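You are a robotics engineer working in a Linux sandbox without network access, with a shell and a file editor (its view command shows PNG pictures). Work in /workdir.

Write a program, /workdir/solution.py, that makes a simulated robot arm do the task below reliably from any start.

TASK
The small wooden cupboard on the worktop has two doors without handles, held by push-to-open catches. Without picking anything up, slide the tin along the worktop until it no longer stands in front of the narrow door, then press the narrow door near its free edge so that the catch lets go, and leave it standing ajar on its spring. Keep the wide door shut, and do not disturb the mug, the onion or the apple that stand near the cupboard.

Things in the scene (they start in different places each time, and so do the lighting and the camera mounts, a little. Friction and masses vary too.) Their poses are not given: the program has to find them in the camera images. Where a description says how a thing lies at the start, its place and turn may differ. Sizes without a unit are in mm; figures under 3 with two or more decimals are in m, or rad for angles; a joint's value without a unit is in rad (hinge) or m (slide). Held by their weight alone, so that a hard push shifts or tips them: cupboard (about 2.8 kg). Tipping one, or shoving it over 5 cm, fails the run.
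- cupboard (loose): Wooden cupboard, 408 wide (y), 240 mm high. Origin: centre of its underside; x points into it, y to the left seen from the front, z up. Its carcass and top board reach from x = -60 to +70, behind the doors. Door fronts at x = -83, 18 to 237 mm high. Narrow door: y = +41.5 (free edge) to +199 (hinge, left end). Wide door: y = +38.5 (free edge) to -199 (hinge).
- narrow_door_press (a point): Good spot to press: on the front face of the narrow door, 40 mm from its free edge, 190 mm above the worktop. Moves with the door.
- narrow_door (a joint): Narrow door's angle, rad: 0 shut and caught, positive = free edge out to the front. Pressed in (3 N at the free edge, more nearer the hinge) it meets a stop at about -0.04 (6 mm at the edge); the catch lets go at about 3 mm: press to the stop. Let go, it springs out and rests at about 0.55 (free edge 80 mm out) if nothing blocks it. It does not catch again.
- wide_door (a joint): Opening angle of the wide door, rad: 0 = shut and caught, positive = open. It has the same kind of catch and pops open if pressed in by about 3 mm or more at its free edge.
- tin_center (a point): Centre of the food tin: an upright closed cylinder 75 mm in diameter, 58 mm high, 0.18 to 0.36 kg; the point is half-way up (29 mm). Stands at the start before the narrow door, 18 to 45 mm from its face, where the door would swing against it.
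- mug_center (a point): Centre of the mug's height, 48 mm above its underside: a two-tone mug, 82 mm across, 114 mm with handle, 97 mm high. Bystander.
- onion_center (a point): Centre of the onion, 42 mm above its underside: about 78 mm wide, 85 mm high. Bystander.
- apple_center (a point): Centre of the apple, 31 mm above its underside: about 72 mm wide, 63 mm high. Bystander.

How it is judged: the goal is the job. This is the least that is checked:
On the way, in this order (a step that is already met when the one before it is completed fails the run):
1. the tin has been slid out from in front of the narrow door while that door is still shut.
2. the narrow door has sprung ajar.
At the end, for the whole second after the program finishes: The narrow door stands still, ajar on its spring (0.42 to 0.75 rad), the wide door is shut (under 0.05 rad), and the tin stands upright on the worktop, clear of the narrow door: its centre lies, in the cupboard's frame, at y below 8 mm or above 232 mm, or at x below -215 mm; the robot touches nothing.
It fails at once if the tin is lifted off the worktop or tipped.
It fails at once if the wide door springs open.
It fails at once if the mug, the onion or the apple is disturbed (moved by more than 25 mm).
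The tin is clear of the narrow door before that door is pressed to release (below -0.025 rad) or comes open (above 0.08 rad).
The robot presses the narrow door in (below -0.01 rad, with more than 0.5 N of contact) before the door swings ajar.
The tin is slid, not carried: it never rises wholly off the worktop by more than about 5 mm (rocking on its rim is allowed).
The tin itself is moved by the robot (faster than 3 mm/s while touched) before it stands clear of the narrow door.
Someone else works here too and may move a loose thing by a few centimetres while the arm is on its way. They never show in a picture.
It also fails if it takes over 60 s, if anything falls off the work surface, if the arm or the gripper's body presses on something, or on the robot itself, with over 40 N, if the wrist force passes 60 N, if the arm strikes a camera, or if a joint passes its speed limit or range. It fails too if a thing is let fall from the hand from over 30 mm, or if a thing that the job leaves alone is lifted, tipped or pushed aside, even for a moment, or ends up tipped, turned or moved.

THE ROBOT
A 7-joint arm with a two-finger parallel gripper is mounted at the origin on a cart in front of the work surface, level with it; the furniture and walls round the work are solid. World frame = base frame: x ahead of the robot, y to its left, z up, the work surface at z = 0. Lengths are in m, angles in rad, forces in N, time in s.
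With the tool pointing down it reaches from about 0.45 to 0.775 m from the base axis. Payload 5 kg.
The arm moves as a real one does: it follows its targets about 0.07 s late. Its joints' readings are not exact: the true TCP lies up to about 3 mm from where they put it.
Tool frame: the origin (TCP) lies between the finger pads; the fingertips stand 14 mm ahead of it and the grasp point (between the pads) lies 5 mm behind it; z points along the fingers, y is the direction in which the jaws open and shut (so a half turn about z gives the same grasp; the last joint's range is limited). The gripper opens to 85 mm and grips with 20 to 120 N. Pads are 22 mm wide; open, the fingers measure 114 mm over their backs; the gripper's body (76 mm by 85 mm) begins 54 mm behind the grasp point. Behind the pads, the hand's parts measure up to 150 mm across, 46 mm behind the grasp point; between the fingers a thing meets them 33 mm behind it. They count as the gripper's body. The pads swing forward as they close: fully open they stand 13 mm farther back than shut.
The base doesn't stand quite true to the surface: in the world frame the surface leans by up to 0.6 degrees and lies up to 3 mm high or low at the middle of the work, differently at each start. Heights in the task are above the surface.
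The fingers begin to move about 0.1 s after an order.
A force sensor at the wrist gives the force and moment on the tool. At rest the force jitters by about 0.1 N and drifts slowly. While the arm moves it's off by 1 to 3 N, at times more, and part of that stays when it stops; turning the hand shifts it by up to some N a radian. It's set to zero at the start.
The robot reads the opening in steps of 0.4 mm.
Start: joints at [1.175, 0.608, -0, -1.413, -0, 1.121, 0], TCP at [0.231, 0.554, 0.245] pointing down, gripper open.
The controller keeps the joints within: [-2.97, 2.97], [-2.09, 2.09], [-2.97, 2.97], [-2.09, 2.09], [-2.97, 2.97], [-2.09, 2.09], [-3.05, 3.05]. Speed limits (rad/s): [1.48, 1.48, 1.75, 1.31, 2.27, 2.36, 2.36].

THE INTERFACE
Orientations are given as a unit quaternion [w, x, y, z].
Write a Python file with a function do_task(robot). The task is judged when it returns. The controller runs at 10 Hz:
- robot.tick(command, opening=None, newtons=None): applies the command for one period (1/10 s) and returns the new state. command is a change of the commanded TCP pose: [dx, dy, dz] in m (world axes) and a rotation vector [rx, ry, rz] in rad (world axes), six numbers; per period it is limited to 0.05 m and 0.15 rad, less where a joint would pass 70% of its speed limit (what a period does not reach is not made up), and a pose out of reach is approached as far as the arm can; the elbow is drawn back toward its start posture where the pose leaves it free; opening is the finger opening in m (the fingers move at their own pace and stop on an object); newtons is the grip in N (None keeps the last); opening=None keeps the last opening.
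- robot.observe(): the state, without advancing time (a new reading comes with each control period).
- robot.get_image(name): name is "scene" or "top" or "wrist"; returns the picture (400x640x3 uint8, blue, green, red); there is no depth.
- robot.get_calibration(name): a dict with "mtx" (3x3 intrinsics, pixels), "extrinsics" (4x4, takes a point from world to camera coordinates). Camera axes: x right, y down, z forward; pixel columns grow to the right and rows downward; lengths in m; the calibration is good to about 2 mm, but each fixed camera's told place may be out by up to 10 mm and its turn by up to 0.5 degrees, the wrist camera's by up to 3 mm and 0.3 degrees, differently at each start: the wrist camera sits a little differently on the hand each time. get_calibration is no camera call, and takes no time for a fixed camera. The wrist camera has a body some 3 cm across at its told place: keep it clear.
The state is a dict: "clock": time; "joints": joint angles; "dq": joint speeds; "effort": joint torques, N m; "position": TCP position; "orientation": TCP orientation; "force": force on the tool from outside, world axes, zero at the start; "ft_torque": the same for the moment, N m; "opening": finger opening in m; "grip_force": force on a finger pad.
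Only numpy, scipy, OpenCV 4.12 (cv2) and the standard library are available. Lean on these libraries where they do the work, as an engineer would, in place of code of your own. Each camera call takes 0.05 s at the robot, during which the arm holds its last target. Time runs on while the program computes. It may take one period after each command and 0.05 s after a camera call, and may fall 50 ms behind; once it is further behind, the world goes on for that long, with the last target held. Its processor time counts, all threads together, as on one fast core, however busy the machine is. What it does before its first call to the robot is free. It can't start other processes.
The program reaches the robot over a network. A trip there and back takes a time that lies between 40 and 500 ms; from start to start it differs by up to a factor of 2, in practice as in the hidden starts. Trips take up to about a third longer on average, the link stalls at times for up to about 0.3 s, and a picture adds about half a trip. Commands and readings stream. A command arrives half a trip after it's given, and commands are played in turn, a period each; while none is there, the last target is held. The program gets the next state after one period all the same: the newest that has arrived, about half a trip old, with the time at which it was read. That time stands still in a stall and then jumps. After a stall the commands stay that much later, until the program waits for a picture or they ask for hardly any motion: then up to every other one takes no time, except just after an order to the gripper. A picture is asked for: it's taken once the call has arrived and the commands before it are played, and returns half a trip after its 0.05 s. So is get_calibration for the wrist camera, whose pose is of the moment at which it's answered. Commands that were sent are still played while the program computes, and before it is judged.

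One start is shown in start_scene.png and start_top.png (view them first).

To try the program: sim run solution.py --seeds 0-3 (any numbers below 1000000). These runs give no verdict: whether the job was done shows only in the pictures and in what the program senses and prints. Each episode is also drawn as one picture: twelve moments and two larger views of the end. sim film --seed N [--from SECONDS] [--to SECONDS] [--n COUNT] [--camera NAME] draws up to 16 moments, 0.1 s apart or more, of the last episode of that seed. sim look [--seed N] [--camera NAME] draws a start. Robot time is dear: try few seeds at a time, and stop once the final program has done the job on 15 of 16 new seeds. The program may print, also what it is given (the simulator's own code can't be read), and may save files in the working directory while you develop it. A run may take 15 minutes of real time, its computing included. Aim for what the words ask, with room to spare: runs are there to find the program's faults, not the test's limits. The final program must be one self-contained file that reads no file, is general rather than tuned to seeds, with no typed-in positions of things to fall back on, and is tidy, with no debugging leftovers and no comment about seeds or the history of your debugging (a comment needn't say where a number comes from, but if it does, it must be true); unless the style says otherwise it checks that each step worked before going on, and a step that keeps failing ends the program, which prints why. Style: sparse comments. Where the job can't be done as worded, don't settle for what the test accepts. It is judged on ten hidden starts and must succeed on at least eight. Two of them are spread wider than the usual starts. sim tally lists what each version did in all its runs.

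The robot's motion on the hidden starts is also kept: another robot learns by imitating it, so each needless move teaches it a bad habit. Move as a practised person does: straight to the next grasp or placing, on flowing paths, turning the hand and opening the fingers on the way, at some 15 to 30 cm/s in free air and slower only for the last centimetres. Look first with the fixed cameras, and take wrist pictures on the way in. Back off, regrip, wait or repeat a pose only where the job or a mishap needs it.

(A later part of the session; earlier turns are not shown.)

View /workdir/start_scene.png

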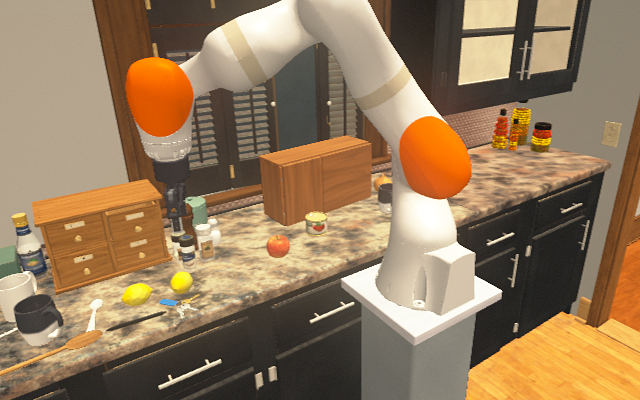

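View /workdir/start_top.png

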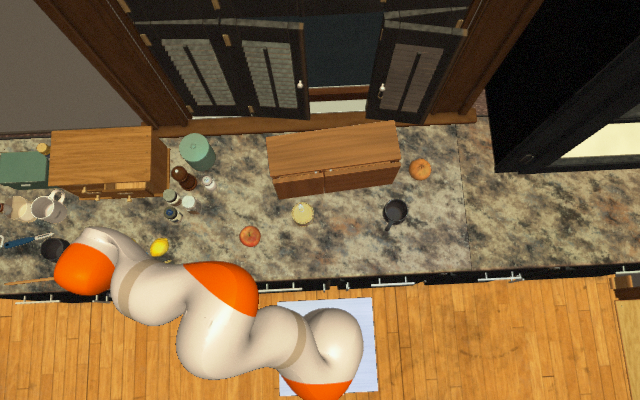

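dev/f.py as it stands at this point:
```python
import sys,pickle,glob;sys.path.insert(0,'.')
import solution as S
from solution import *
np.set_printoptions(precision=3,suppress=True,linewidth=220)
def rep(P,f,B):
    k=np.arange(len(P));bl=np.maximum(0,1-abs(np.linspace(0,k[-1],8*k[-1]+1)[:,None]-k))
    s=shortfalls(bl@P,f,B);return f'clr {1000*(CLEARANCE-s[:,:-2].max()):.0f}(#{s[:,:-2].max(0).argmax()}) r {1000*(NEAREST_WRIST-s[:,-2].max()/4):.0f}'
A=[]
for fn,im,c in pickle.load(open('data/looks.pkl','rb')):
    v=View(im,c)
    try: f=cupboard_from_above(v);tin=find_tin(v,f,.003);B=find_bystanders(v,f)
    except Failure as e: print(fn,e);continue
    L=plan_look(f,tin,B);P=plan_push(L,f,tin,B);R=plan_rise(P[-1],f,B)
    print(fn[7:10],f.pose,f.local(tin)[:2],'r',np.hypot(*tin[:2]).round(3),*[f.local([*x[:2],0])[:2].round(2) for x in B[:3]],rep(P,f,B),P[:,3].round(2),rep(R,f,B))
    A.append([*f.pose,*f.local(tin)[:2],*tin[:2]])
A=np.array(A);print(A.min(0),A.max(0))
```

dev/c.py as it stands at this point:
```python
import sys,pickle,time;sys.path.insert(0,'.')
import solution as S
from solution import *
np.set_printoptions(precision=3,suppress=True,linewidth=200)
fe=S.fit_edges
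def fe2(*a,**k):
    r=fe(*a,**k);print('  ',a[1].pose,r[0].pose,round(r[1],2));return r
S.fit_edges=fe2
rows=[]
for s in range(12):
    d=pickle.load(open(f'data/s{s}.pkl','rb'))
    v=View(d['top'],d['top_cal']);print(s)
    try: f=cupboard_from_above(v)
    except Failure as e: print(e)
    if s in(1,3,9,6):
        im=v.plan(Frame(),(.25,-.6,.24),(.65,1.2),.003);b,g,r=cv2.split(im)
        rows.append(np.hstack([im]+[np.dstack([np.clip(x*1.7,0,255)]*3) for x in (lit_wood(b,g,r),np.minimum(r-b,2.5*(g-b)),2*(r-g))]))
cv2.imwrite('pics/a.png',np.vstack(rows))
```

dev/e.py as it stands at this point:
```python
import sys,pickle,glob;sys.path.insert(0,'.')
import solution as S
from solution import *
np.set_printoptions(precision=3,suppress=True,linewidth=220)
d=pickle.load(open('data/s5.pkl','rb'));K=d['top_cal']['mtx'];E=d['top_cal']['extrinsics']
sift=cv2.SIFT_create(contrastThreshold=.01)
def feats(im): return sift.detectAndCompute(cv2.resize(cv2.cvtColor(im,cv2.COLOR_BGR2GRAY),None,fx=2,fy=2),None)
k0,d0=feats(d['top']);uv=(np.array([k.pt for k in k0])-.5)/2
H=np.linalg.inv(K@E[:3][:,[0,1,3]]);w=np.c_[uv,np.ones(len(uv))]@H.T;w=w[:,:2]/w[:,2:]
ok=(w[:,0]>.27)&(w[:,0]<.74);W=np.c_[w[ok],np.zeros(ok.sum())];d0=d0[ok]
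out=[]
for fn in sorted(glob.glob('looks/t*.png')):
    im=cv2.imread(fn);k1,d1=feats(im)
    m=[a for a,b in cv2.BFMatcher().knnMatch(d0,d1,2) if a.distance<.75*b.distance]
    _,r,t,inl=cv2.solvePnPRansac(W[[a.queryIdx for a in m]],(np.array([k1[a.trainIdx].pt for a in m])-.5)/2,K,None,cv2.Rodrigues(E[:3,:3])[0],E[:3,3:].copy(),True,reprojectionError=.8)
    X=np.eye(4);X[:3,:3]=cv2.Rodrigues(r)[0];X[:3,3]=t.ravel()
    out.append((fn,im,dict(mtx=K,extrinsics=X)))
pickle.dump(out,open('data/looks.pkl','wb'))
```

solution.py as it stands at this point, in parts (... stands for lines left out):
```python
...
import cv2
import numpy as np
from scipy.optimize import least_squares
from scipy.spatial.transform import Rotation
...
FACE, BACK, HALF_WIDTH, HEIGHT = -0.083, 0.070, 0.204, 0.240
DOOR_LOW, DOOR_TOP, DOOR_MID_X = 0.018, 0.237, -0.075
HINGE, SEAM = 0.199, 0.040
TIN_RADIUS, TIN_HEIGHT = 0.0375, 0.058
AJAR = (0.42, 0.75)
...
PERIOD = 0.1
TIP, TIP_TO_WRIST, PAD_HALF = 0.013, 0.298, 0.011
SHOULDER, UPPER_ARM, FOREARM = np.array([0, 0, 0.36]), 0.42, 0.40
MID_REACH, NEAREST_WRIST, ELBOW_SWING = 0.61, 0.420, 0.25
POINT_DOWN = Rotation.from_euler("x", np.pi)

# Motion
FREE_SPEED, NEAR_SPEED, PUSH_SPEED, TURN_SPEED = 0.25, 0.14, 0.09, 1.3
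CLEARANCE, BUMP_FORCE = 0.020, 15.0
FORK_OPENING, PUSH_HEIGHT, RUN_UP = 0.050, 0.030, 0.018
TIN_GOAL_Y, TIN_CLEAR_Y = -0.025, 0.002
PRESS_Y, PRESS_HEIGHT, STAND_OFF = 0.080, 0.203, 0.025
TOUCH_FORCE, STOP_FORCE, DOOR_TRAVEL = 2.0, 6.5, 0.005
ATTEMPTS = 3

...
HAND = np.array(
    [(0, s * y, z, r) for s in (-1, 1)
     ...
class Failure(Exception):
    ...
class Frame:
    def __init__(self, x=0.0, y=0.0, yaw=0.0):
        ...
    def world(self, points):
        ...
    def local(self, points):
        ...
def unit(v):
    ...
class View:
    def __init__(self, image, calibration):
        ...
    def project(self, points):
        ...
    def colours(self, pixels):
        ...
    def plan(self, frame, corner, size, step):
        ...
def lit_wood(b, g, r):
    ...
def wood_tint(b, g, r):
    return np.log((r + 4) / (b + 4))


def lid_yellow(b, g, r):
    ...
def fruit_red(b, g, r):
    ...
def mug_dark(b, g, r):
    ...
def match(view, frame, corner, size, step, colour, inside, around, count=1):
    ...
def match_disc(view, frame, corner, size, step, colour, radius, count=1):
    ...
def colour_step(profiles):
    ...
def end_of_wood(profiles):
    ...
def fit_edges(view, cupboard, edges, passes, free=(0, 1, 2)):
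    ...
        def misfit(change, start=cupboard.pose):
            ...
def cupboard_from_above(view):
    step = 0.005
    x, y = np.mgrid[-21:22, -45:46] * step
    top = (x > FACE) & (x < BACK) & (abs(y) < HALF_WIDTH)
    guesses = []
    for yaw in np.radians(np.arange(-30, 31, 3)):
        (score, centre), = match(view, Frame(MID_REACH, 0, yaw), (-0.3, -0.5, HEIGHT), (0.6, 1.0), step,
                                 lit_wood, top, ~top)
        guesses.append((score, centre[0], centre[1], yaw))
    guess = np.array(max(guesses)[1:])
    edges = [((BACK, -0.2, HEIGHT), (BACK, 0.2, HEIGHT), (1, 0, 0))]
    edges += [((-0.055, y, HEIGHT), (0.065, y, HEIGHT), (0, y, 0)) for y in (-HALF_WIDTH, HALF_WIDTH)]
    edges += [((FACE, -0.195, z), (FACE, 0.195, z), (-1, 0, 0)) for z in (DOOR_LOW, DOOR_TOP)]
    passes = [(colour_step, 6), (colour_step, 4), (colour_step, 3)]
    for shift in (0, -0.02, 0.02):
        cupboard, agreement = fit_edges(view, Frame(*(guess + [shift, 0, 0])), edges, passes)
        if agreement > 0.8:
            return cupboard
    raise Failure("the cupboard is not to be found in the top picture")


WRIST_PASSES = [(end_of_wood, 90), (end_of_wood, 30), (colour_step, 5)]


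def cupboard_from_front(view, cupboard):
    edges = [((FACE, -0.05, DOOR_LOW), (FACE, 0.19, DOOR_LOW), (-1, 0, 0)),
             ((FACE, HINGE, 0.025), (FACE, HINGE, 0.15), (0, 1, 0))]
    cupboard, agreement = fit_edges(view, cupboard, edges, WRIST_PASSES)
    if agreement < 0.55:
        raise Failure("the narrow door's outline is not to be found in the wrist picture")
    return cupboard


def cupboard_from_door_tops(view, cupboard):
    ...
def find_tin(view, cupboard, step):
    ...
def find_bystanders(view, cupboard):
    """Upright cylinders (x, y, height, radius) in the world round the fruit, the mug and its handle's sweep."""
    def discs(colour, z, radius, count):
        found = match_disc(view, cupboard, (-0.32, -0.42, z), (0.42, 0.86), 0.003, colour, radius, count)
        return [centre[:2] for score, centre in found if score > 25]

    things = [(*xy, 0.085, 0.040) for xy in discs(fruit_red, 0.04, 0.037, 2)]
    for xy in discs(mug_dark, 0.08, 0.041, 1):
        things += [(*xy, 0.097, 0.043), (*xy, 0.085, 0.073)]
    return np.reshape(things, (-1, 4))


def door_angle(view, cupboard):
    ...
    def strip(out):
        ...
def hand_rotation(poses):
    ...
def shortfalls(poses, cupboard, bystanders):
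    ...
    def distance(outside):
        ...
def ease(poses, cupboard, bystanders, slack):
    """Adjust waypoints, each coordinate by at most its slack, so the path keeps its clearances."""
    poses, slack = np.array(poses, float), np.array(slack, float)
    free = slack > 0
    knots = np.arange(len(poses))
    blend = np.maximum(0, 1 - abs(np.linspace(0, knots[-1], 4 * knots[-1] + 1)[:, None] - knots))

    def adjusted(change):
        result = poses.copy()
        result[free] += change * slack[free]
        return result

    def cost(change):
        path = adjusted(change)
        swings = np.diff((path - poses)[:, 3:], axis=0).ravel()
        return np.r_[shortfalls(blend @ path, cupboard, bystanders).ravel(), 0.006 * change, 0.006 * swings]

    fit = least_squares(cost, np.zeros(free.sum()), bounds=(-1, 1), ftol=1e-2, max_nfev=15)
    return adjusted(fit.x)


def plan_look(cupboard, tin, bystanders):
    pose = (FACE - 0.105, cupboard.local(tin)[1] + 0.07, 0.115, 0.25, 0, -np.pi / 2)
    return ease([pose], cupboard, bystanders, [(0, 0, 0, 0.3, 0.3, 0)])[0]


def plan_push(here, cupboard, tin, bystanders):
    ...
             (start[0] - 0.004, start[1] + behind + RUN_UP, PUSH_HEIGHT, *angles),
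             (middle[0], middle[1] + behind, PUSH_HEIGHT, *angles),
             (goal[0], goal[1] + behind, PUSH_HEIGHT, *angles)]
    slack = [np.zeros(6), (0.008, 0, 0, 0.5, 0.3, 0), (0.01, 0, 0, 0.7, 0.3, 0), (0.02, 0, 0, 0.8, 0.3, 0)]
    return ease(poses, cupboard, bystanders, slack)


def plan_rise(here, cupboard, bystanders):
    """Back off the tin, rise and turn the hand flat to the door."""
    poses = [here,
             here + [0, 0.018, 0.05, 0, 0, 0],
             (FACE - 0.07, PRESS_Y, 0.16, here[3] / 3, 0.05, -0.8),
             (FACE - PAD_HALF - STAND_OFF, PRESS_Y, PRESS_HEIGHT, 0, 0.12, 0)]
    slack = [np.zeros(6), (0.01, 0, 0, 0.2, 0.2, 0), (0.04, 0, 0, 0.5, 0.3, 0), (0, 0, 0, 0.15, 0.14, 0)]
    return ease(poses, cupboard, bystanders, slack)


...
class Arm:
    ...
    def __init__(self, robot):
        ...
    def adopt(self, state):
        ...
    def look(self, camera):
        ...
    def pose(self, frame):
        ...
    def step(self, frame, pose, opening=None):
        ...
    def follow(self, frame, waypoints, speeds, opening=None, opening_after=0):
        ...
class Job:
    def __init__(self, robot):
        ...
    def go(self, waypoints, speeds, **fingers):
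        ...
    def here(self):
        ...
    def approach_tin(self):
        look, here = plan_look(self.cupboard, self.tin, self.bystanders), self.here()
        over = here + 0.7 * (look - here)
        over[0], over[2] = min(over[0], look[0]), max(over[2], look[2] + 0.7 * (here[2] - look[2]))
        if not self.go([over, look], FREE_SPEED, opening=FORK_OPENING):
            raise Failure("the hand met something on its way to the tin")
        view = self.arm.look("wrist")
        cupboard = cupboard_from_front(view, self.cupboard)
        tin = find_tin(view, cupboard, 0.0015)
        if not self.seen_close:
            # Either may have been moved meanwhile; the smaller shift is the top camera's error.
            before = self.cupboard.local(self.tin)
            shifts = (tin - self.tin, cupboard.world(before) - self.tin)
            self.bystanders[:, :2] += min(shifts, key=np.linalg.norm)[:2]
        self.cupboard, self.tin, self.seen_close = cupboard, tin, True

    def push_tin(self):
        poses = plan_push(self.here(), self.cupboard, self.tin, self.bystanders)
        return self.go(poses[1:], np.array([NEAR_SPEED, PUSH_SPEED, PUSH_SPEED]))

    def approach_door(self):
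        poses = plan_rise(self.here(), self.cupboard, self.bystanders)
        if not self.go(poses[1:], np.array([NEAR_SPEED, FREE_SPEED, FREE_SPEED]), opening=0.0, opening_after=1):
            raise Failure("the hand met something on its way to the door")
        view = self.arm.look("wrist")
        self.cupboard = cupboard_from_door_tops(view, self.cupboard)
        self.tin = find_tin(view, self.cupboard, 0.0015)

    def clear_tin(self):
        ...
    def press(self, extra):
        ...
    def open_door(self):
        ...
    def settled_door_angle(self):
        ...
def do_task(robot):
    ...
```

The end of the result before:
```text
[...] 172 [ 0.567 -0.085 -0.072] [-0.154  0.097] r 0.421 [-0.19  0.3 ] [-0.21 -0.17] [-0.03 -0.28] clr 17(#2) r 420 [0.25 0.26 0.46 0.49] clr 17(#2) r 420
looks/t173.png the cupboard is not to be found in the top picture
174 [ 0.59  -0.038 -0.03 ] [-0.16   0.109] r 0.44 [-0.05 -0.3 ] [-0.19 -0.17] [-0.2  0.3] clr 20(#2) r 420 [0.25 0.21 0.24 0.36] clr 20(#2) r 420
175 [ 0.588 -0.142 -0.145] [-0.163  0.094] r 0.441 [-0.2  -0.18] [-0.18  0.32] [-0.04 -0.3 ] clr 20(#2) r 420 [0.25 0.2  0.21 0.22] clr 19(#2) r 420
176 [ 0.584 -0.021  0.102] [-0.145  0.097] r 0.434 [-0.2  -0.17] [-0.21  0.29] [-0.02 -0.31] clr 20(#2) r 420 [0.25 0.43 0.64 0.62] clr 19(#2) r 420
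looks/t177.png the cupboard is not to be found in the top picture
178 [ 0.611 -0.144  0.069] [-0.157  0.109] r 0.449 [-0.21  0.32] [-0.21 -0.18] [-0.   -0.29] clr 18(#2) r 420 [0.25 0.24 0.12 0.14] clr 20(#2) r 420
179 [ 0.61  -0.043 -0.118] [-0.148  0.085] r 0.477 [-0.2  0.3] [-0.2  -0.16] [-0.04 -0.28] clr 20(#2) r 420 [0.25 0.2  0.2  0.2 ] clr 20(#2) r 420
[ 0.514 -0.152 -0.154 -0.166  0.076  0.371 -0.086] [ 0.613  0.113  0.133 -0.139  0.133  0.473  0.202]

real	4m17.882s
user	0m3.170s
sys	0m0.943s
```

```bash
cd /workdir; cat > dev/c.py <<'E'
import sys,pickle,time;sys.path.insert(0,'.')
import solution as S
from solution import *
np.set_printoptions(precision=3,suppress=True,linewidth=200)
fe=S.fit_edges;R=[]
def fe2(*a,**k):
    r=fe(*a,**k);R.append((a[1],r[0],r[1],a[2]));return r
S.fit_edges=fe2
ims=[]
for fn,im,c in pickle.load(open('data/looks.pkl','rb')):
    v=View(im,c);R.clear()
    try: f=cupboard_from_above(v)
    except Failure as e:
        print(fn,v.eye,R[0][0].pose,[round(r[2],2) for r in R])
        big=cv2.resize(im[95:255,230:430],None,fx=2.4,fy=2.4,interpolation=cv2.INTER_CUBIC)
        for F,col in ((R[0][0],(255,0,0)),(max(R,key=lambda r:r[2])[1],(0,255,0))):
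          for a,b,_ in R[0][3]:
            p=((v.project(F.world([a,b]))-[230,95]+.5)*2.4).astype(int);cv2.line(big,tuple(p[0]),tuple(p[1]),col,1)
        ims.append(big)
ims=(ims+[ims[0]*0]*16)[:16] if ims else None
if ims: cv2.imwrite('pics/a.png',np.vstack([np.hstack(ims[i:i+4]) for i in range(0,16,4)]))
E
python3 dev/c.py
```

View /workdir/pics/a.png

```text
looks/t102.png [ 0.199 -0.022  1.784] [ 0.594 -0.024 -0.052] [np.float64(0.64), np.float64(0.75), np.float64(0.71)]
looks/t104.png [ 0.322 -0.009  1.755] [ 0.535  0.098 -0.105] [np.float64(0.73), np.float64(0.61), np.float64(0.7)]
looks/t107.png [ 0.135 -0.041  1.774] [ 0.63  -0.094 -0.157] [np.float64(0.61), np.float64(0.57), np.float64(0.57)]
looks/t114.png [ 0.099 -0.023  1.763] [ 0.624 -0.134 -0.157] [np.float64(0.55), np.float64(0.58), np.float64(0.62)]
looks/t116.png [ 0.236 -0.061  1.767] [0.613 0.108 0.209] [np.float64(0.73), np.float64(0.52), np.float64(0.65)]
looks/t129.png [ 0.225 -0.014  1.768] [ 0.601 -0.152  0.105] [np.float64(0.56), np.float64(0.47), np.float64(0.65)]
looks/t134.png [ 0.149 -0.028  1.754] [ 0.644 -0.064 -0.105] [np.float64(0.56), np.float64(0.57), np.float64(0.6)]
looks/t141.png [ 0.196 -0.029  1.77 ] [ 0.541  0.108 -0.105] [np.float64(0.43), np.float64(0.43), np.float64(0.54)]
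looks/t143.png [ 0.135 -0.026  1.786] [ 0.637  0.118 -0.105] [np.float64(0.64), np.float64(0.68), np.float64(0.63)]
looks/t144.png [ 0.167 -0.023  1.781] [ 0.648 -0.053  0.052] [np.float64(0.55), np.float64(0.65), np.float64(0.67)]
looks/t145.png [ 0.196 -0.021  1.789] [ 0.563 -0.116 -0.105] [np.float64(0.55), np.float64(0.63), np.float64(0.73)]
looks/t147.png [ 0.179 -0.018  1.773] [0.65  0.055 0.   ] [np.float64(0.75), np.float64(0.62), np.float64(0.65)]
looks/t153.png [ 0.154 -0.04   1.772] [0.645 0.025 0.   ] [np.float64(0.59), np.float64(0.61), np.float64(0.52)]
looks/t155.png [ 0.151 -0.037  1.758] [0.65 0.08 0.  ] [np.float64(0.55), np.float64(0.66), np.float64(0.61)]
looks/t157.png [ 0.178 -0.019  1.782] [ 0.574 -0.102 -0.105] [np.float64(0.69), np.float64(0.68), np.float64(0.68)]
looks/t158.png [ 0.227 -0.039  1.784] [ 0.65 -0.01  0.  ] [np.float64(0.8), np.float64(0.67), np.float64(0.69)]
looks/t173.png [ 0.205 -0.04   1.791] [ 0.619 -0.111 -0.052] [np.float64(0.55), np.float64(0.56), np.float64(0.56)]
looks/t177.png [ 0.165 -0.042  1.793] [ 0.65 -0.02  0.  ] [np.float64(0.62), np.float64(0.74), np.float64(0.71)]
```

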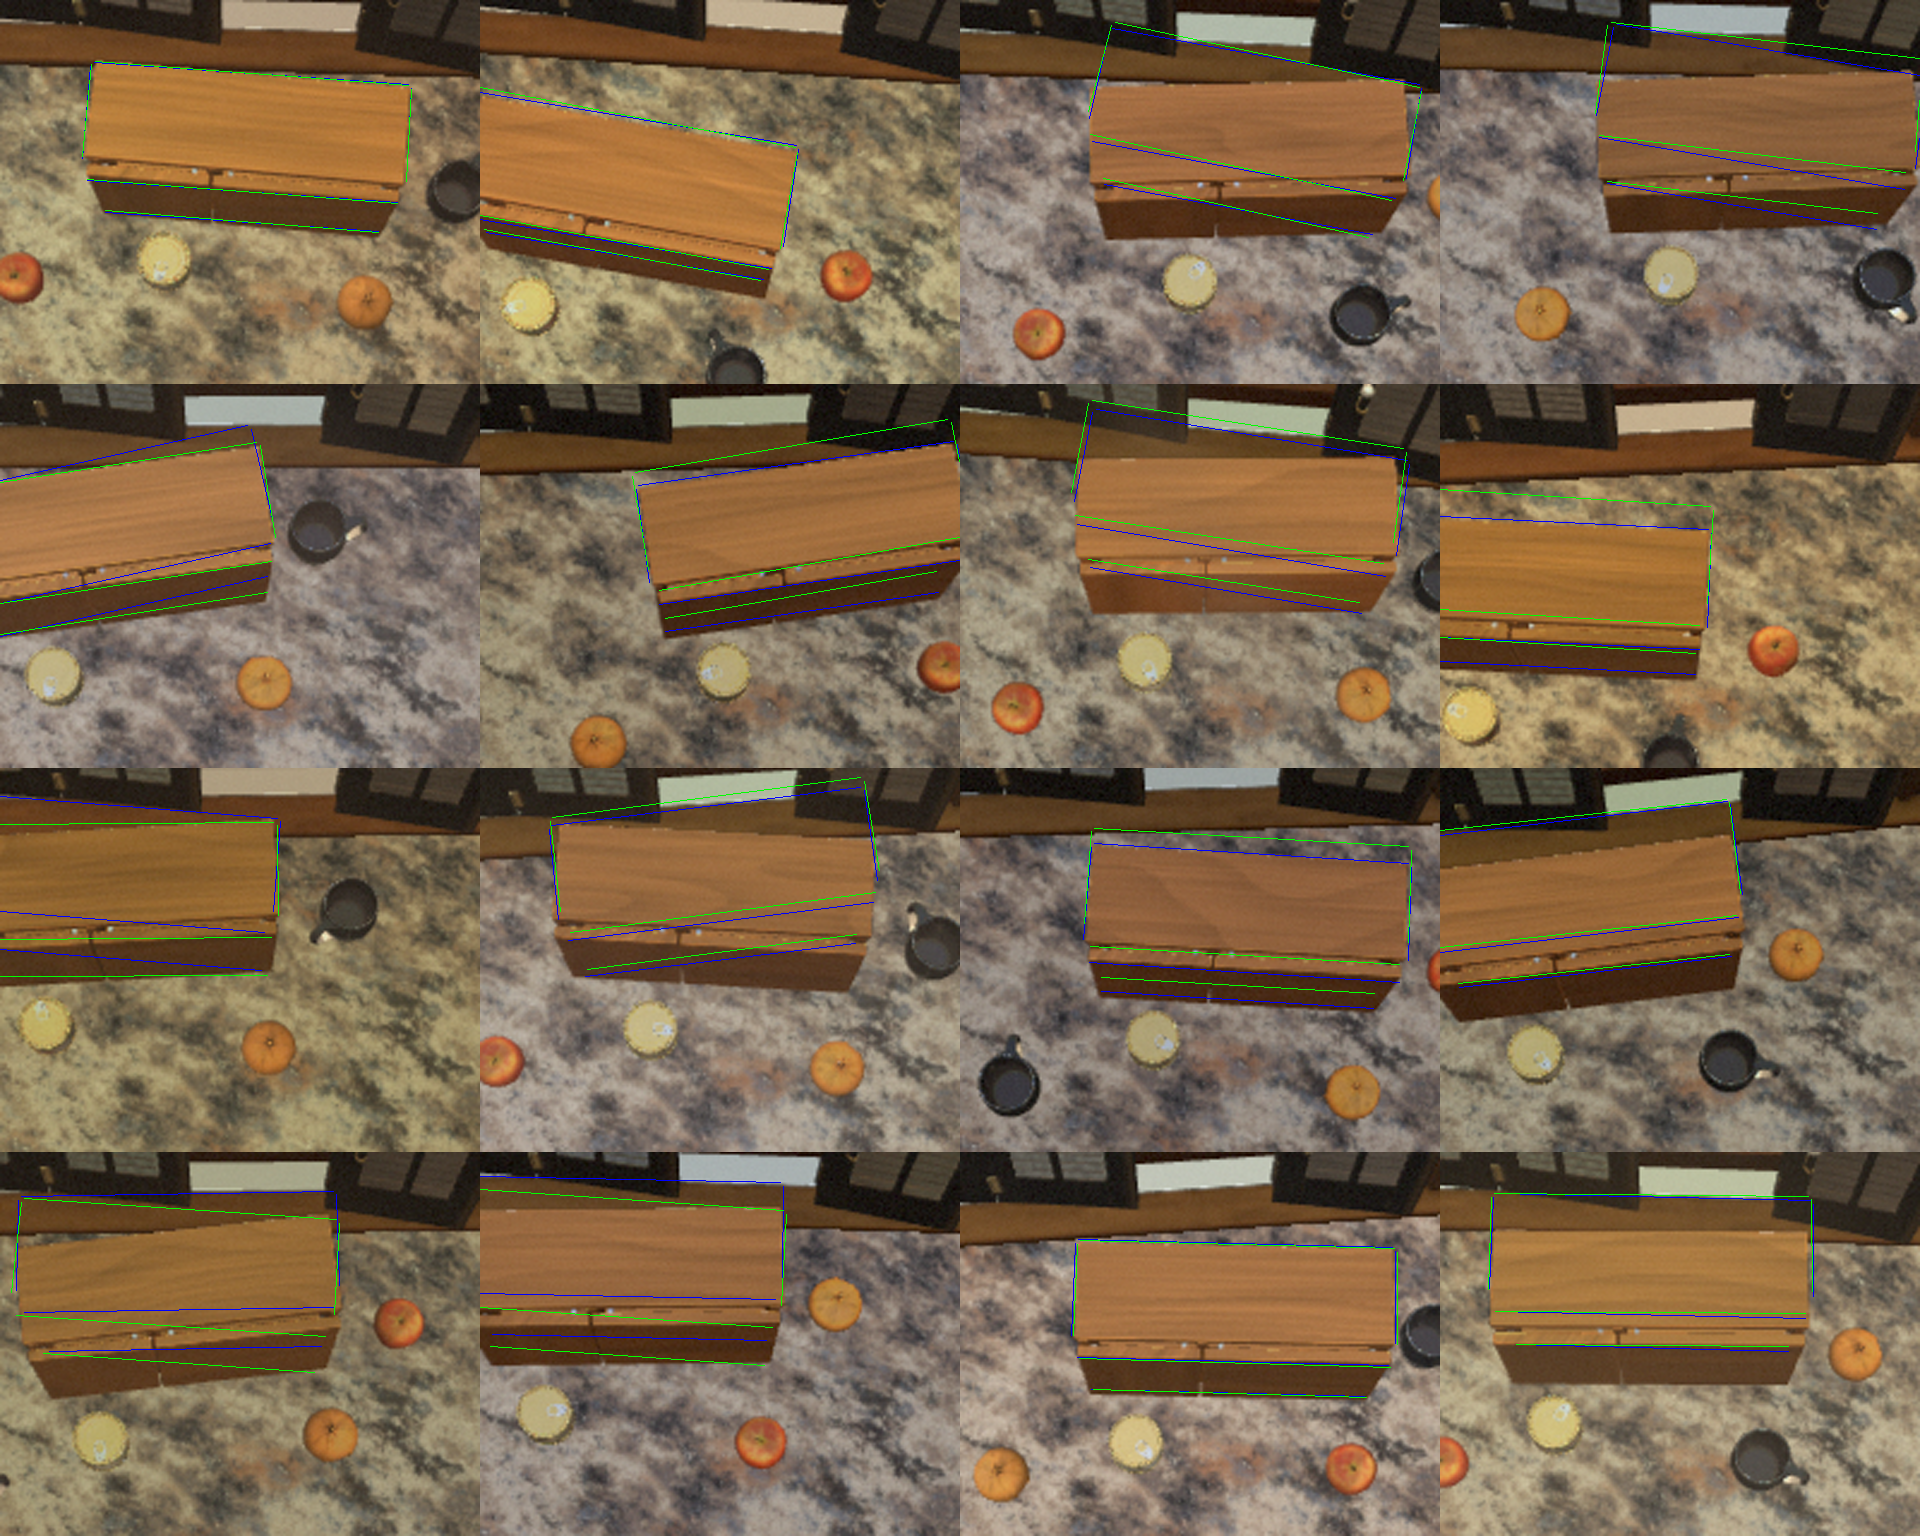

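```bash
cd /workdir; python3 - <<'E'
import pickle,numpy as np
print(np.array([np.linalg.inv(pickle.load(open(f'data/s{s}.pkl','rb'))['top_cal']['extrinsics'])[:3,3] for s in range(12)]).round(3).T)
s=open('dev/e.py').read()
s=s.replace("    X=np.eye(4);","""    Wp=W[[a.queryIdx for a in m]][inl.ravel()];U=((np.array([k1[a.trainIdx].pt for a in m])-.5)/2)[inl.ravel()]
    def res(p):
        Rm=cv2.Rodrigues(p[:3])[0];h=(Wp-p[3:])@Rm.T@K.T
        return np.r_[(h[:,:2]/h[:,2:]-U).ravel(),(p[3:]-[.12,0,1.76])/.003]
    p=least_squares(res,np.r_[cv2.Rodrigues(E[:3,:3])[0].ravel(),.12,0,1.76]).x;r=p[:3];t=-cv2.Rodrigues(r)[0]@p[3:]
    X=np.eye(4);""")
open('dev/e.py','w').write(s)
s=open('solution.py').read()
s=s.replace("lit_wood, top, ~top)","lit_wood, top, ~top & (x < BACK))")
s=s.replace("np.mgrid[-21:22, -45:46]","np.mgrid[-23:24, -45:46]")
open('solution.py','w').write(s)
E
python3 dev/e.py; python3 dev/c.py; python3 dev/b.py | head -24 | grep agree
```

```text
[[ 1.170e-01  1.260e-01  9.800e-02  9.800e-02  1.250e-01  8.900e-02
   1.080e-01  1.030e-01  9.500e-02  1.000e-01  1.150e-01  8.200e-02]
 [-6.000e-03 -4.000e-03 -2.700e-02 -2.000e-02 -3.000e-03 -2.300e-02
  -2.800e-02 -1.100e-02 -1.000e-03 -4.000e-03 -2.100e-02 -4.000e-03]
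 [ 1.766e+00  1.758e+00  1.788e+00  1.777e+00  1.755e+00  1.782e+00
   1.788e+00  1.752e+00  1.779e+00  1.785e+00  1.791e+00  1.751e+00]]
looks/t105.png [ 0.119 -0.     1.771] [ 0.53 -0.01  0.  ] [np.float64(0.73), np.float64(0.57), np.float64(0.69)]
looks/t106.png [ 0.116 -0.009  1.754] [ 0.555 -0.075  0.   ] [np.float64(0.61), np.float64(0.64), np.float64(0.61)]
looks/t107.png [ 0.12  -0.03   1.772] [ 0.545 -0.089  0.052] [np.float64(0.67), np.float64(0.58), np.float64(0.7)]
looks/t109.png [ 0.121 -0.005  1.754] [ 0.51   0.1   -0.052] [np.float64(0.66), np.float64(0.66), np.float64(0.71)]
looks/t111.png [ 0.123 -0.012  1.745] [0.53  0.001 0.052] [np.float64(0.66), np.float64(0.65), np.float64(0.64)]
looks/t112.png [ 0.119 -0.002  1.759] [ 0.54   0.006 -0.157] [np.float64(0.7), np.float64(0.57), np.float64(0.7)]
looks/t114.png [ 0.113 -0.019  1.765] [ 0.542 -0.129  0.052] [np.float64(0.74), np.float64(0.68), np.float64(0.77)]
looks/t115.png [ 0.121 -0.012  1.761] [0.539 0.011 0.052] [np.float64(0.73), np.float64(0.62), np.float64(0.55)]
looks/t116.png [ 0.121 -0.02   1.756] [0.549 0.104 0.105] [np.float64(0.73), np.float64(0.51), np.float64(0.71)]
looks/t117.png [ 0.12  -0.011  1.769] [ 0.518 -0.035 -0.052] [np.float64(0.58), np.float64(0.58), np.float64(0.73)]
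looks/t120.png [ 0.118 -0.014  1.773] [ 0.559 -0.078  0.052] [np.float64(0.72), np.float64(0.73), np.float64(0.64)]
looks/t121.png [0.117 0.007 1.777] [0.555 0.    0.   ] [np.float64(0.63), np.float64(0.58), np.float64(0.62)]
looks/t122.png [ 0.123 -0.009  1.755] [ 0.518 -0.01  -0.105] [np.float64(0.68), np.float64(0.6), np.float64(0.64)]
looks/t127.png [ 0.122 -0.011  1.756] [0.527 0.021 0.105] [np.float64(0.68), np.float64(0.58), np.float64(0.69)]
looks/t130.png [ 0.118 -0.01   1.773] [ 0.525 -0.09   0.   ] [np.float64(0.71), np.float64(0.57), np.float64(0.6)]
looks/t131.png [ 0.112 -0.01   1.791] [ 0.507  0.026 -0.105] [np.float64(0.71), np.float64(0.68), np.float64(0.65)]
looks/t132.png [ 0.118 -0.     1.771] [ 0.541 -0.063  0.105] [np.float64(0.54), np.float64(0.69), np.float64(0.66)]
looks/t133.png [ 0.119 -0.012  1.776] [ 0.535 -0.025  0.   ] [np.float64(0.64), np.float64(0.6), np.float64(0.69)]
looks/t134.png [ 0.124 -0.01   1.746] [ 0.561 -0.06   0.105] [np.float64(0.66), np.float64(0.56), np.float64(0.65)]
looks/t137.png [ 0.12  -0.013  1.76 ] [ 0.535 -0.06   0.   ] [np.float64(0.72), np.float64(0.63), np.float64(0.67)]
looks/t139.png [ 0.12  -0.024  1.771] [ 0.502  0.053 -0.157] [np.float64(0.75), np.float64(0.68), np.float64(0.71)]
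looks/t144.png [ 0.118 -0.014  1.771] [ 0.57  -0.046 -0.105] [np.float64(0.66), np.float64(0.65), np.float64(0.77)]
looks/t145.png [ 0.118 -0.012  1.778] [ 0.508 -0.11  -0.105] [np.float64(0.6), np.float64(0.6), np.float64(0.73)]
looks/t148.png [ 0.12  -0.007  1.768] [ 0.55  -0.093  0.052] [np.float64(0.72), np.float64(0.53), np.float64(0.73)]
looks/t150.png [ 0.121 -0.009  1.762] [ 0.505  0.005 -0.052] [np.float64(0.75), np.float64(0.62), np.float64(0.75)]
looks/t152.png [ 0.12  -0.011  1.759] [0.535 0.    0.   ] [np.float64(0.6), np.float64(0.61), np.float64(0.63)]
looks/t153.png [ 0.118 -0.018  1.765] [0.542 0.023 0.105] [np.float64(0.69), np.float64(0.55), np.float64(0.75)]
looks/t154.png [ 0.113 -0.001  1.769] [ 0.485  0.099 -0.105] [np.float64(0.64), np.float64(0.64), np.float64(0.66)]
looks/t155.png [ 0.122 -0.015  1.75 ] [0.56 0.08 0.  ] [np.float64(0.68), np.float64(0.58), np.float64(0.6)]
looks/t156.png [ 0.118 -0.012  1.777] [ 0.504  0.002 -0.157] [np.float64(0.67), np.float64(0.61), np.float64(0.77)]
looks/t160.png [ 0.118 -0.014  1.774] [0.54  0.085 0.   ] [np.float64(0.73), np.float64(0.6), np.float64(0.67)]
looks/t164.png [ 0.121 -0.023  1.762] [ 0.494  0.042 -0.105] [np.float64(0.71), np.float64(0.57), np.float64(0.79)]
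looks/t165.png [ 0.119 -0.002  1.769] [0.521 0.052 0.157] [np.float64(0.71), np.float64(0.68), np.float64(0.65)]
looks/t168.png [ 0.121 -0.019  1.754] [ 0.546 -0.062  0.105] [np.float64(0.73), np.float64(0.64), np.float64(0.64)]
looks/t169.png [ 0.124 -0.013  1.743] [ 0.538 -0.064  0.052] [np.float64(0.69), np.float64(0.67), np.float64(0.65)]
looks/t170.png [ 0.113 -0.024  1.756] [ 0.54  -0.002  0.105] [np.float64(0.71), np.float64(0.71), np.float64(0.61)]
looks/t171.png [ 0.115 -0.004  1.754] [ 0.519  0.09  -0.105] [np.float64(0.73), np.float64(0.57), np.float64(0.61)]
looks/t172.png [ 0.111 -0.006  1.763] [ 0.521 -0.08  -0.052] [np.float64(0.73), np.float64(0.61), np.float64(0.62)]
looks/t175.png [ 0.122 -0.011  1.755] [ 0.539 -0.13  -0.157] [np.float64(0.79), np.float64(0.79), np.float64(0.68)]
looks/t176.png [ 0.119 -0.003  1.774] [ 0.537 -0.023  0.105] [np.float64(0.68), np.float64(0.7), np.float64(0.63)]
looks/t177.png [ 0.117 -0.027  1.783] [ 0.55 -0.02  0.  ] [np.float64(0.57), np.float64(0.63), np.float64(0.63)]
  agree 0.97  lid_yellow [37, 14]  fruit_red [66, 49, 14]  mug_dark [57, 26]
  agree 0.97  lid_yellow [32, 12]  fruit_red [60, 47, 12]  mug_dark [57, 33]
  agree 0.95  lid_yellow [32, 9]  fruit_red [66, 48, 12]  mug_dark [60, 27]
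  agree 0.85  lid_yellow [31, 7]  fruit_red [63, 47, 10]  mug_dark [53, 31]
  agree 0.65  agree 0.57  agree 0.68
Traceback (most recent call last):
  File "/workdir/dev/b.py", line 16, in <module>
    f=cupboard_from_above(v);tin=find_tin(v,f,.003);b=find_bystanders(v,f)
  File "/workdir/solution.py", line 189, in cupboard_from_above
    raise Failure("the cupboard is not to be found in the top picture")
solution.Failure: the cupboard is not to be found in the top picture
```

```bash
cd /workdir; python3 - <<'E'
s=open('solution.py').read()
s=s.replace('''    x, y = np.mgrid[-23:24, -45:46] * step
    top = (x > FACE) & (x < BACK) & (abs(y) < HALF_WIDTH)''','''    x, y = np.mgrid[-32:33, -46:47] * step
    foot = FACE - (MID_REACH + FACE - view.eye[0]) * (HEIGHT - DOOR_LOW) / view.eye[2]
    outline = (x > foot) & (x < BACK) & (abs(y) < HALF_WIDTH)''')
s=s.replace("(-0.3, -0.5, HEIGHT), (0.6, 1.0), step,\n                                 lit_wood, top, ~top & (x < BACK))","(-0.35, -0.5, HEIGHT), (0.7, 1.0), step,\n                                 wood_tint, outline, ~outline & (x < BACK))")
s=s.replace("return np.log((r + 4) / (b + 4))","return np.minimum(np.log((r + 4) / (b + 4)), 1.0)")
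open('solution.py','w').write(s)
E
python3 dev/c.py; python3 dev/b.py | grep agree
python3 - <<'E'
import sys,pickle;sys.path.insert(0,'.')
import solution as S
from solution import *
np.set_printoptions(precision=3,suppress=True,linewidth=200)
fe=S.fit_edges;R=[]
def fe2(*a,**k):
    r=fe(*a,**k);R.append((*(r[0].pose-a[1].pose),r[1]));return r
S.fit_edges=fe2
for fn,im,c in pickle.load(open('data/looks.pkl','rb')):
    try:cupboard_from_above(View(im,c))
    except Failure: pass
R=np.array(R);print(len(R),R.min(0),R.max(0),np.sort(R[:,3])[:10])
E
```

```text
looks/t105.png [ 0.119 -0.     1.771] [ 0.58 -0.01  0.  ] [np.float64(0.76), np.float64(0.74), np.float64(0.73)]
  agree 0.97  lid_yellow [37, 14]  fruit_red [66, 49, 14]  mug_dark [57, 26]
  agree 0.97  lid_yellow [32, 12]  fruit_red [60, 47, 12]  mug_dark [57, 33]
  agree 0.96  lid_yellow [32, 9]  fruit_red [66, 48, 12]  mug_dark [60, 27]
  agree 0.86  lid_yellow [31, 7]  fruit_red [63, 47, 10]  mug_dark [52, 31]
  agree 0.99  lid_yellow [30, 3]  fruit_red [58, 38, 12]  mug_dark [56, 27]
  agree 0.99  lid_yellow [25, 2]  fruit_red [56, 36, 11]  mug_dark [47, 30]
  agree 0.99  lid_yellow [25, 3]  fruit_red [50, 34, 11]  mug_dark [49, 26]
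  agree 0.95  lid_yellow [26, 8]  fruit_red [55, 36, 10]  mug_dark [54, 29]
  agree 0.96  lid_yellow [28, 12]  fruit_red [62, 43, 13]  mug_dark [55, 28]
  agree 1.0  lid_yellow [26, 3]  fruit_red [55, 37, 11]  mug_dark [51, 31]
  agree 0.94  lid_yellow [32, 14]  fruit_red [64, 54, 14]  mug_dark [42, 16]
  agree 0.97  lid_yellow [34, 9]  fruit_red [63, 41, 12]  mug_dark [56, 29]
  agree 0.99  lid_yellow [30, 3][ 0.609 -0.041 -0.133] [0.472 0.075 0.058]
  agree 0.99  lid_yellow [51, 6][ 0.619 -0.046 -0.133] [0.482 0.072 0.058] 0.02
  agree 0.99  lid_yellow [51, 6][ 0.619 -0.046 -0.133] [0.482 0.072 0.058] 0.03
  agree 0.99  lid_yellow [51, 6][ 0.619 -0.046 -0.133] [0.482 0.072 0.058] 0.03
  agree 0.99  lid_yellow [51, 6][ 0.619 -0.046 -0.133] [0.482 0.072 0.058] 0.03
  agree 0.99  lid_yellow [51, 6][ 0.619 -0.046 -0.133] [0.482 0.072 0.058] 0.03
  agree 0.99  lid_yellow [51, 5][ 0.619 -0.044 -0.128] [0.482 0.073 0.058] 0.03
  agree 0.99  lid_yellow [51, 5][ 0.619 -0.044 -0.128] [0.482 0.073 0.058] 0.03
  agree 0.99  lid_yellow [51, 5][ 0.619 -0.044 -0.128] [0.482 0.073 0.058] 0.03
  agree 0.99  lid_yellow [51, 5][ 0.619 -0.044 -0.128] [0.482 0.073 0.058] 0.03
  agree 0.99  lid_yellow [51, 5][ 0.619 -0.044 -0.128] [0.482 0.073 0.058] 0.03
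  agree 0.97  lid_yellow [48, 5][ 0.62  -0.039 -0.118] [0.483 0.075 0.058] 0.02000000000000001
  agree 0.99  lid_yellow [25, 2][ 0.547  0.092 -0.074] [0.392 0.2   0.058]
  agree 0.99  lid_yellow [48, 5][ 0.546  0.092 -0.081] [0.392 0.205 0.058] 0.02
  agree 0.99  lid_yellow [48, 5][ 0.546  0.092 -0.081] [0.392 0.205 0.058] 0.03
  agree 0.99  lid_yellow [48, 5][ 0.546  0.092 -0.08 ] [0.392 0.205 0.058] 0.03
  agree 0.99  lid_yellow [48, 5][ 0.546  0.092 -0.08 ] [0.392 0.205 0.058] 0.03
  agree 0.99  lid_yellow [48, 5][ 0.546  0.092 -0.081] [0.392 0.205 0.058] 0.03
  agree 0.7  lid_yellow [49, 5][ 0.546  0.088 -0.076] [0.391 0.204 0.058] 0.02
  agree 0.71  lid_yellow [49, 5][ 0.546  0.088 -0.077] [0.391 0.204 0.058] 0.03
  agree 0.71  lid_yellow [49, 5][ 0.546  0.088 -0.076] [0.391 0.204 0.058] 0.03
  agree 0.7  lid_yellow [49, 5][ 0.546  0.087 -0.076] [0.391 0.204 0.058] 0.02
  agree 0.73  lid_yellow [49, 5][ 0.546  0.088 -0.076] [0.391 0.204 0.058] 0.02
  agree 0.97  lid_yellow [39, 5][ 0.549  0.097 -0.06 ] [0.397 0.207 0.058] 0.02000000000000001
83 [-0.021 -0.005 -0.037  0.729] [0.021 0.003 0.037 0.996] [0.729 0.739 0.761 0.775 0.803 0.852 0.863 0.891 0.891 0.898]
```

```bash
cd /workdir; python3 - <<'E'
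s=open('solution.py').read()
def sub(a,b,new):
    global s
    i=s.index(a);j=s.index(b,i);s=s[:i]+new+s[j:]
sub("    for shift in (0, -0.02, 0.02):","WRIST_PASSES",'''    fits = [fit_edges(view, Frame(*(guess + [shift, 0, 0])), edges, passes) for shift in (0, -0.015, 0.015)]
    cupboard, agreement = max(fits, key=lambda fit: fit[1])
    if agreement < 0.65:
        raise Failure("the cupboard is not to be found in the top picture")
    return cupboard


''')
s=s.replace("(*xy, 0.085, 0.073)","(*xy, 0.085, 0.068)")
s=s.replace('''max_nfev=15)
    return adjusted(fit.x)''','''max_nfev=15)
    return adjusted(fit.x), fit.cost''')
s=s.replace("np.linspace(0, knots[-1], 4 * knots[-1] + 1)","np.linspace(0, knots[-1], 3 * knots[-1] + 1)")
sub("def plan_look","def plan_rise",'''def push_route(cupboard, tin, bystanders, lean):
    """Waypoints and their slack: come down behind the tin, then slide it to before the wide door."""
    start = cupboard.local(tin)[:2]
    goal = np.array([min(start[0], FACE - 0.075), TIN_GOAL_Y])
    for x, y, _, radius in bystanders:
        dx, dy = cupboard.local([x, y, 0])[:2] - goal
        room = radius + TIN_RADIUS + CLEARANCE
        if dy < 0 and np.hypot(dx, dy) < room:
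            goal[1] = min(goal[1] + dy + np.sqrt(room ** 2 - dx ** 2), TIN_CLEAR_Y - 0.008)
    behind = np.sqrt(TIN_RADIUS ** 2 - (FORK_OPENING / 2) ** 2) + PAD_HALF
    middle = (start + goal) / 2
    places = [(start[0] - 0.012, start[1] + behind + RUN_UP + 0.005, TIN_HEIGHT + 0.012),
              (start[0] - 0.003, start[1] + behind + RUN_UP, PUSH_HEIGHT),
              (middle[0], middle[1] + behind, PUSH_HEIGHT),
              (goal[0], goal[1] + behind, PUSH_HEIGHT)]
    slack = [(0.008, 0.008, 0, 0.6, 0.35, 0), (0.008, 0.008, 0, 0.6, 0.35, 0),
             (0.01, 0, 0, 0.7, 0.35, 0), (0.015, 0, 0, 0.8, 0.35, 0)]
    return [(*place, lean, 0.05, -np.pi / 2) for place in places], slack


def plan_approach(here, cupboard, tin, bystanders):
    """The way to a viewpoint behind the tin, and the lean with which the push has most room."""
    plans = []
    for lean in (0.2, -0.3):
        look = np.array([FACE - 0.11, cupboard.local(tin)[1] + 0.075, 0.12, lean, 0, -np.pi / 2])
        over = here + [0.7, 0.7, 0.4, 0.7, 0.7, 0.7] * (look - here)
        over[0] = min(over[0], look[0])
        push, slack = push_route(cupboard, tin, bystanders, lean)
        poses, cost = ease([here, over, look, *push], cupboard, bystanders,
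                           [np.zeros(6), (0, 0, 0, 0.5, 0.4, 0), (0, 0, 0, 0.25, 0.3, 0), *slack])
        plans.append((cost, poses[1:3], lean))
        if cost < ROOMY_COST:
            break
    return min(plans, key=lambda plan: plan[0])[1:]


def plan_push(here, cupboard, tin, bystanders, lean):
    push, slack = push_route(cupboard, tin, bystanders, lean)
    return ease([here, *push], cupboard, bystanders, [np.zeros(6), *slack])[0][1:]


''')
s=s.replace('''(0, 0, 0, 0.15, 0.14, 0)]
    return ease(poses, cupboard, bystanders, slack)''','''(0, 0, 0, 0.15, 0.14, 0)]
    return ease(poses, cupboard, bystanders, slack)[0][1:]''')
s=s.replace("CLEARANCE, BUMP_FORCE = 0.020, 15.0","CLEARANCE, ROOMY_COST, BUMP_FORCE = 0.020, 1e-4, 15.0")
sub("        look, here = plan_look","            raise Failure(\"the hand met something on its way to the tin",'''        route, self.lean = plan_approach(self.here(), self.cupboard, self.tin, self.bystanders)
        if not self.go(route, FREE_SPEED, opening=FORK_OPENING):
''')
sub("        poses = plan_push(self.here()","    def approach_door",'''        route = plan_push(self.here(), self.cupboard, self.tin, self.bystanders, self.lean)
        return self.go(route, np.array([NEAR_SPEED, NEAR_SPEED, PUSH_SPEED, PUSH_SPEED]))

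''')
s=s.replace("poses = plan_rise(self.here()","route = plan_rise(self.here()").replace("self.go(poses[1:], np","self.go(route, np")
open('solution.py','w').write(s)
E
cat > dev/f.py <<'E'
import sys,pickle,glob,time;sys.path.insert(0,'.')
import solution as S
from solution import *
np.set_printoptions(precision=3,suppress=True,linewidth=220)
def rep(P,f,B):
    k=np.arange(len(P));bl=np.maximum(0,1-abs(np.linspace(0,k[-1],8*k[-1]+1)[:,None]-k))
    s=shortfalls(bl@P,f,B);return round(1000*(CLEARANCE-s[:,:-2].max())),int(s[:,:-2].max(0).argmax()),round(1000*(NEAREST_WRIST-s[:,-2].max()/4))
class Rb:
    def observe(s): return dict(position=np.array([.2313,.5536,.2453]),orientation=[0,.8323,.5543,0])
def cases():
  for fn,im,c in pickle.load(open('data/looks.pkl','rb')):
    v=View(im,c)
    try: f=cupboard_from_above(v);tin=find_tin(v,f,.003);B=find_bystanders(v,f)
    except Failure as e: print(fn,e);continue
    L=np.array([f.local([*x[:2],0])[:2] for x in B[:3]]);L=L[np.argsort(L[:,1])]
    if len(L)<3 or abs(L-[[-.02,-.3],[-.2,-.17],[-.2,.3]]).max()>.045: print(fn,'bystanders',L.tolist())
    yield fn[7:10],f,tin,B
  for p in [(.57,-.15,.2),(.59,-.2,.2),(.58,-.05,.2),(.56,.03,.2),(.5,.15,.1),(.49,.1,-.22),(.52,-.05,-.22),(.63,.2,.2),(.57,-.2,0)]:
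    f=Frame(*p);m=f.world([-.2,.3,0])[:2]
    yield 'wide',f,f.world([-.15,.11,.058]),np.array([(*m,.097,.043),(*m,.085,.068),(*f.world([-.19,-.16,0])[:2],.085,.04)])
T=[]
for n,f,tin,B in cases():
    h=Arm(Rb()).pose(f);t=time.process_time()
    A,lean=plan_approach(h,f,tin,B);t1=time.process_time();P=plan_push(A[-1],f,tin,B,lean);t2=time.process_time();R=plan_rise(P[-1],f,B);T.append((t1-t,t2-t1,time.process_time()-t2))
    r=[rep(np.vstack([h,A]),f,B),rep(np.vstack([A[-1],P]),f,B),rep(np.vstack([P[-1],R]),f,B)]
    if min(x[0] for x in r)<16 or lean<0 or n=='wide' or min(x[2] for x in r)<419: print(n,f.pose,np.hypot(*tin[:2]).round(3),r,np.r_[A[:,3],P[:,3],R[:,3]].round(2),np.r_[A[:,4],P[:,4],R[:,4]].round(2))
print(np.mean(T,0),np.max(T,0))
E
python3 dev/f.py
```

```text
103 [0.572 0.004 0.1  ] 0.426 [(20, 0, 420), (15, 2, 420), (16, 2, 420)] [0.14 0.22 0.32 0.37 0.53 0.53 0.59 0.27 0.  ] [-0.   -0.02  0.11  0.15  0.11  0.01  0.02  0.    0.12]
107 [ 0.593 -0.085  0.058] 0.435 [(20, 0, 420), (15, 2, 420), (15, 2, 420)] [ 0.14  0.23  0.29  0.42  0.45  0.29  0.29  0.09 -0.  ] [ 0.   -0.04  0.04  0.11  0.04  0.   -0.02  0.04  0.12]
111 [0.579 0.004 0.04 ] 0.438 [(20, 0, 420), (15, 2, 420), (15, 2, 420)] [0.14 0.2  0.23 0.33 0.44 0.44 0.49 0.18 0.  ] [0.   0.01 0.14 0.18 0.15 0.06 0.08 0.06 0.12]
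113 [ 0.584 -0.065  0.019] 0.432 [(20, 0, 420), (10, 3, 419), (19, 2, 420)] [-0.19 -0.24 -0.26 -0.4  -0.37 -0.33 -0.37 -0.2  -0.  ] [-0.07 -0.09 -0.01  0.    0.04  0.12  0.09 -0.    0.12]
114 [ 0.591 -0.127  0.047] 0.435 [(20, 0, 419), (19, 2, 420), (20, 2, 420)] [-0.15 -0.15 -0.51 -0.59 -0.38 -0.33 -0.33 -0.11  0.  ] [-0.11 -0.12  0.06  0.15  0.16  0.12  0.14  0.07  0.12]
129 [ 0.59  -0.152  0.109] 0.432 [(20, 0, 419), (19, 2, 420), (20, 2, 420)] [-0.2  -0.26 -0.49 -0.58 -0.38 -0.33 -0.33 -0.11 -0.  ] [-0.18 -0.14  0.08  0.17  0.17  0.12  0.14  0.07  0.12]
132 [ 0.59  -0.055  0.105] 0.436 [(20, 0, 420), (11, 2, 420), (11, 2, 419)] [0.14 0.22 0.37 0.47 0.54 0.4  0.47 0.17 0.  ] [-0.   -0.03  0.11  0.19  0.08 -0.02 -0.03 -0.02  0.12]
138 [ 0.584 -0.122  0.122] 0.431 [(20, 0, 419), (19, 2, 420), (20, 2, 420)] [-0.2  -0.32 -0.6  -0.67 -0.39 -0.28 -0.28 -0.09 -0.  ] [-0.19 -0.15  0.11  0.21  0.18  0.12  0.14  0.07  0.12]
142 [ 0.581 -0.102  0.129] 0.418 [(20, 0, 419), (17, 2, 420), (20, 2, 419)] [-0.2  -0.31 -0.66 -0.71 -0.43 -0.35 -0.35 -0.12 -0.  ] [-0.16 -0.18  0.05  0.15  0.15  0.12  0.14  0.07  0.12]
145 [ 0.556 -0.114 -0.095] 0.423 [(20, 0, 420), (11, 14, 419), (11, 14, 419)] [0.14 0.21 0.32 0.3  0.6  0.68 0.74 0.34 0.  ] [0.   0.   0.13 0.14 0.13 0.06 0.04 0.   0.12]
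149 [ 0.59  -0.136  0.058] 0.436 [(20, 0, 419), (20, 2, 420), (20, 2, 420)] [-0.18 -0.3  -0.4  -0.46 -0.33 -0.28 -0.28 -0.09  0.  ] [-0.18 -0.1   0.06  0.13  0.15  0.12  0.14  0.07  0.12]
looks/t151.png bystanders [[-0.020000000000000056, -0.288], [-0.18199999999999997, -0.17399999999999996], [-0.18199999999999997, -0.17399999999999996]]
156 [ 0.545 -0.006 -0.138] 0.427 [(20, 0, 420), (14, 2, 420), (14, 2, 420)] [0.14 0.2  0.2  0.22 0.3  0.4  0.45 0.16 0.  ] [-0.   -0.    0.04  0.11  0.13  0.04  0.08  0.07  0.12]
looks/t165.png bystanders [[-0.017000000000000036, -0.29400000000000004], [-0.18200000000000002, -0.16499999999999998], [-0.257, 0.3870000000000001]]
168 [ 0.595 -0.054  0.081] 0.437 [(20, 0, 420), (13, 2, 420), (13, 2, 420)] [0.14 0.2  0.25 0.34 0.4  0.31 0.34 0.12 0.  ] [-0.   -0.01  0.08  0.14  0.07  0.02 -0.01  0.03  0.12]
wide [ 0.57 -0.15  0.2 ] 0.408 [(20, 0, 419), (19, 2, 420), (20, 2, 420)] [-0.35 -0.36 -0.51 -0.54 -0.36 -0.32 -0.32 -0.11 -0.  ] [-0.28 -0.18  0.05  0.13  0.16  0.12  0.14  0.07  0.12]
wide [ 0.59 -0.2   0.2 ] 0.438 [(20, 0, 414), (19, 2, 420), (20, 2, 420)] [-0.41 -0.3  -0.32 -0.35 -0.31 -0.31 -0.31 -0.1   0.  ] [-0.22 -0.1   0.09  0.16  0.16  0.12  0.14  0.07  0.12]
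wide [ 0.58 -0.05  0.2 ] 0.412 [(20, 0, 418), (19, 2, 420), (19, 2, 420)] [-0.21 -0.38 -0.7  -0.71 -0.46 -0.35 -0.36 -0.16 -0.  ] [-0.15 -0.19  0.07  0.14  0.15  0.12  0.14  0.03  0.12]
wide [0.56 0.03 0.2 ] 0.406 [(20, 0, 420), (4, 13, 418), (4, 13, 419)] [0.15 0.24 0.45 0.32 0.64 0.53 0.63 0.34 0.  ] [-0.01 -0.06  0.11  0.05  0.06 -0.08 -0.09 -0.07  0.12]
wide [0.5  0.15 0.1 ] 0.419 [(20, 0, 420), (17, 2, 420), (17, 2, 420)] [0.14 0.2  0.2  0.2  0.34 0.49 0.52 0.2  0.  ] [0.   0.   0.1  0.17 0.15 0.08 0.11 0.06 0.12]
wide [ 0.49  0.1  -0.22] 0.439 [(20, 0, 420), (19, 2, 420), (19, 2, 420)] [0.14 0.2  0.2  0.2  0.23 0.33 0.33 0.11 0.  ] [0.   0.   0.1  0.16 0.19 0.07 0.09 0.07 0.12]
wide [ 0.52 -0.05 -0.22] 0.408 [(20, 0, 420), (19, 2, 420), (19, 2, 420)] [0.14 0.2  0.2  0.2  0.39 0.58 0.61 0.27 0.01] [0.   0.   0.1  0.17 0.1  0.07 0.09 0.04 0.11]
wide [0.63 0.2  0.2 ] 0.538 [(20, 0, 420), (20, 2, 420), (20, 2, 420)] [0.14 0.2  0.2  0.19 0.2  0.2  0.2  0.07 0.  ] [0.   0.   0.1  0.18 0.17 0.13 0.14 0.07 0.12]
wide [ 0.57 -0.2   0.  ] 0.43 [(20, 0, 419), (19, 2, 420), (20, 2, 420)] [-0.12 -0.18 -0.5  -0.53 -0.36 -0.32 -0.32 -0.11 -0.  ] [-0.21 -0.15  0.08  0.14  0.16  0.12  0.14  0.07  0.12]
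[0.111 0.067 0.024] [0.315 0.127 0.064]
```

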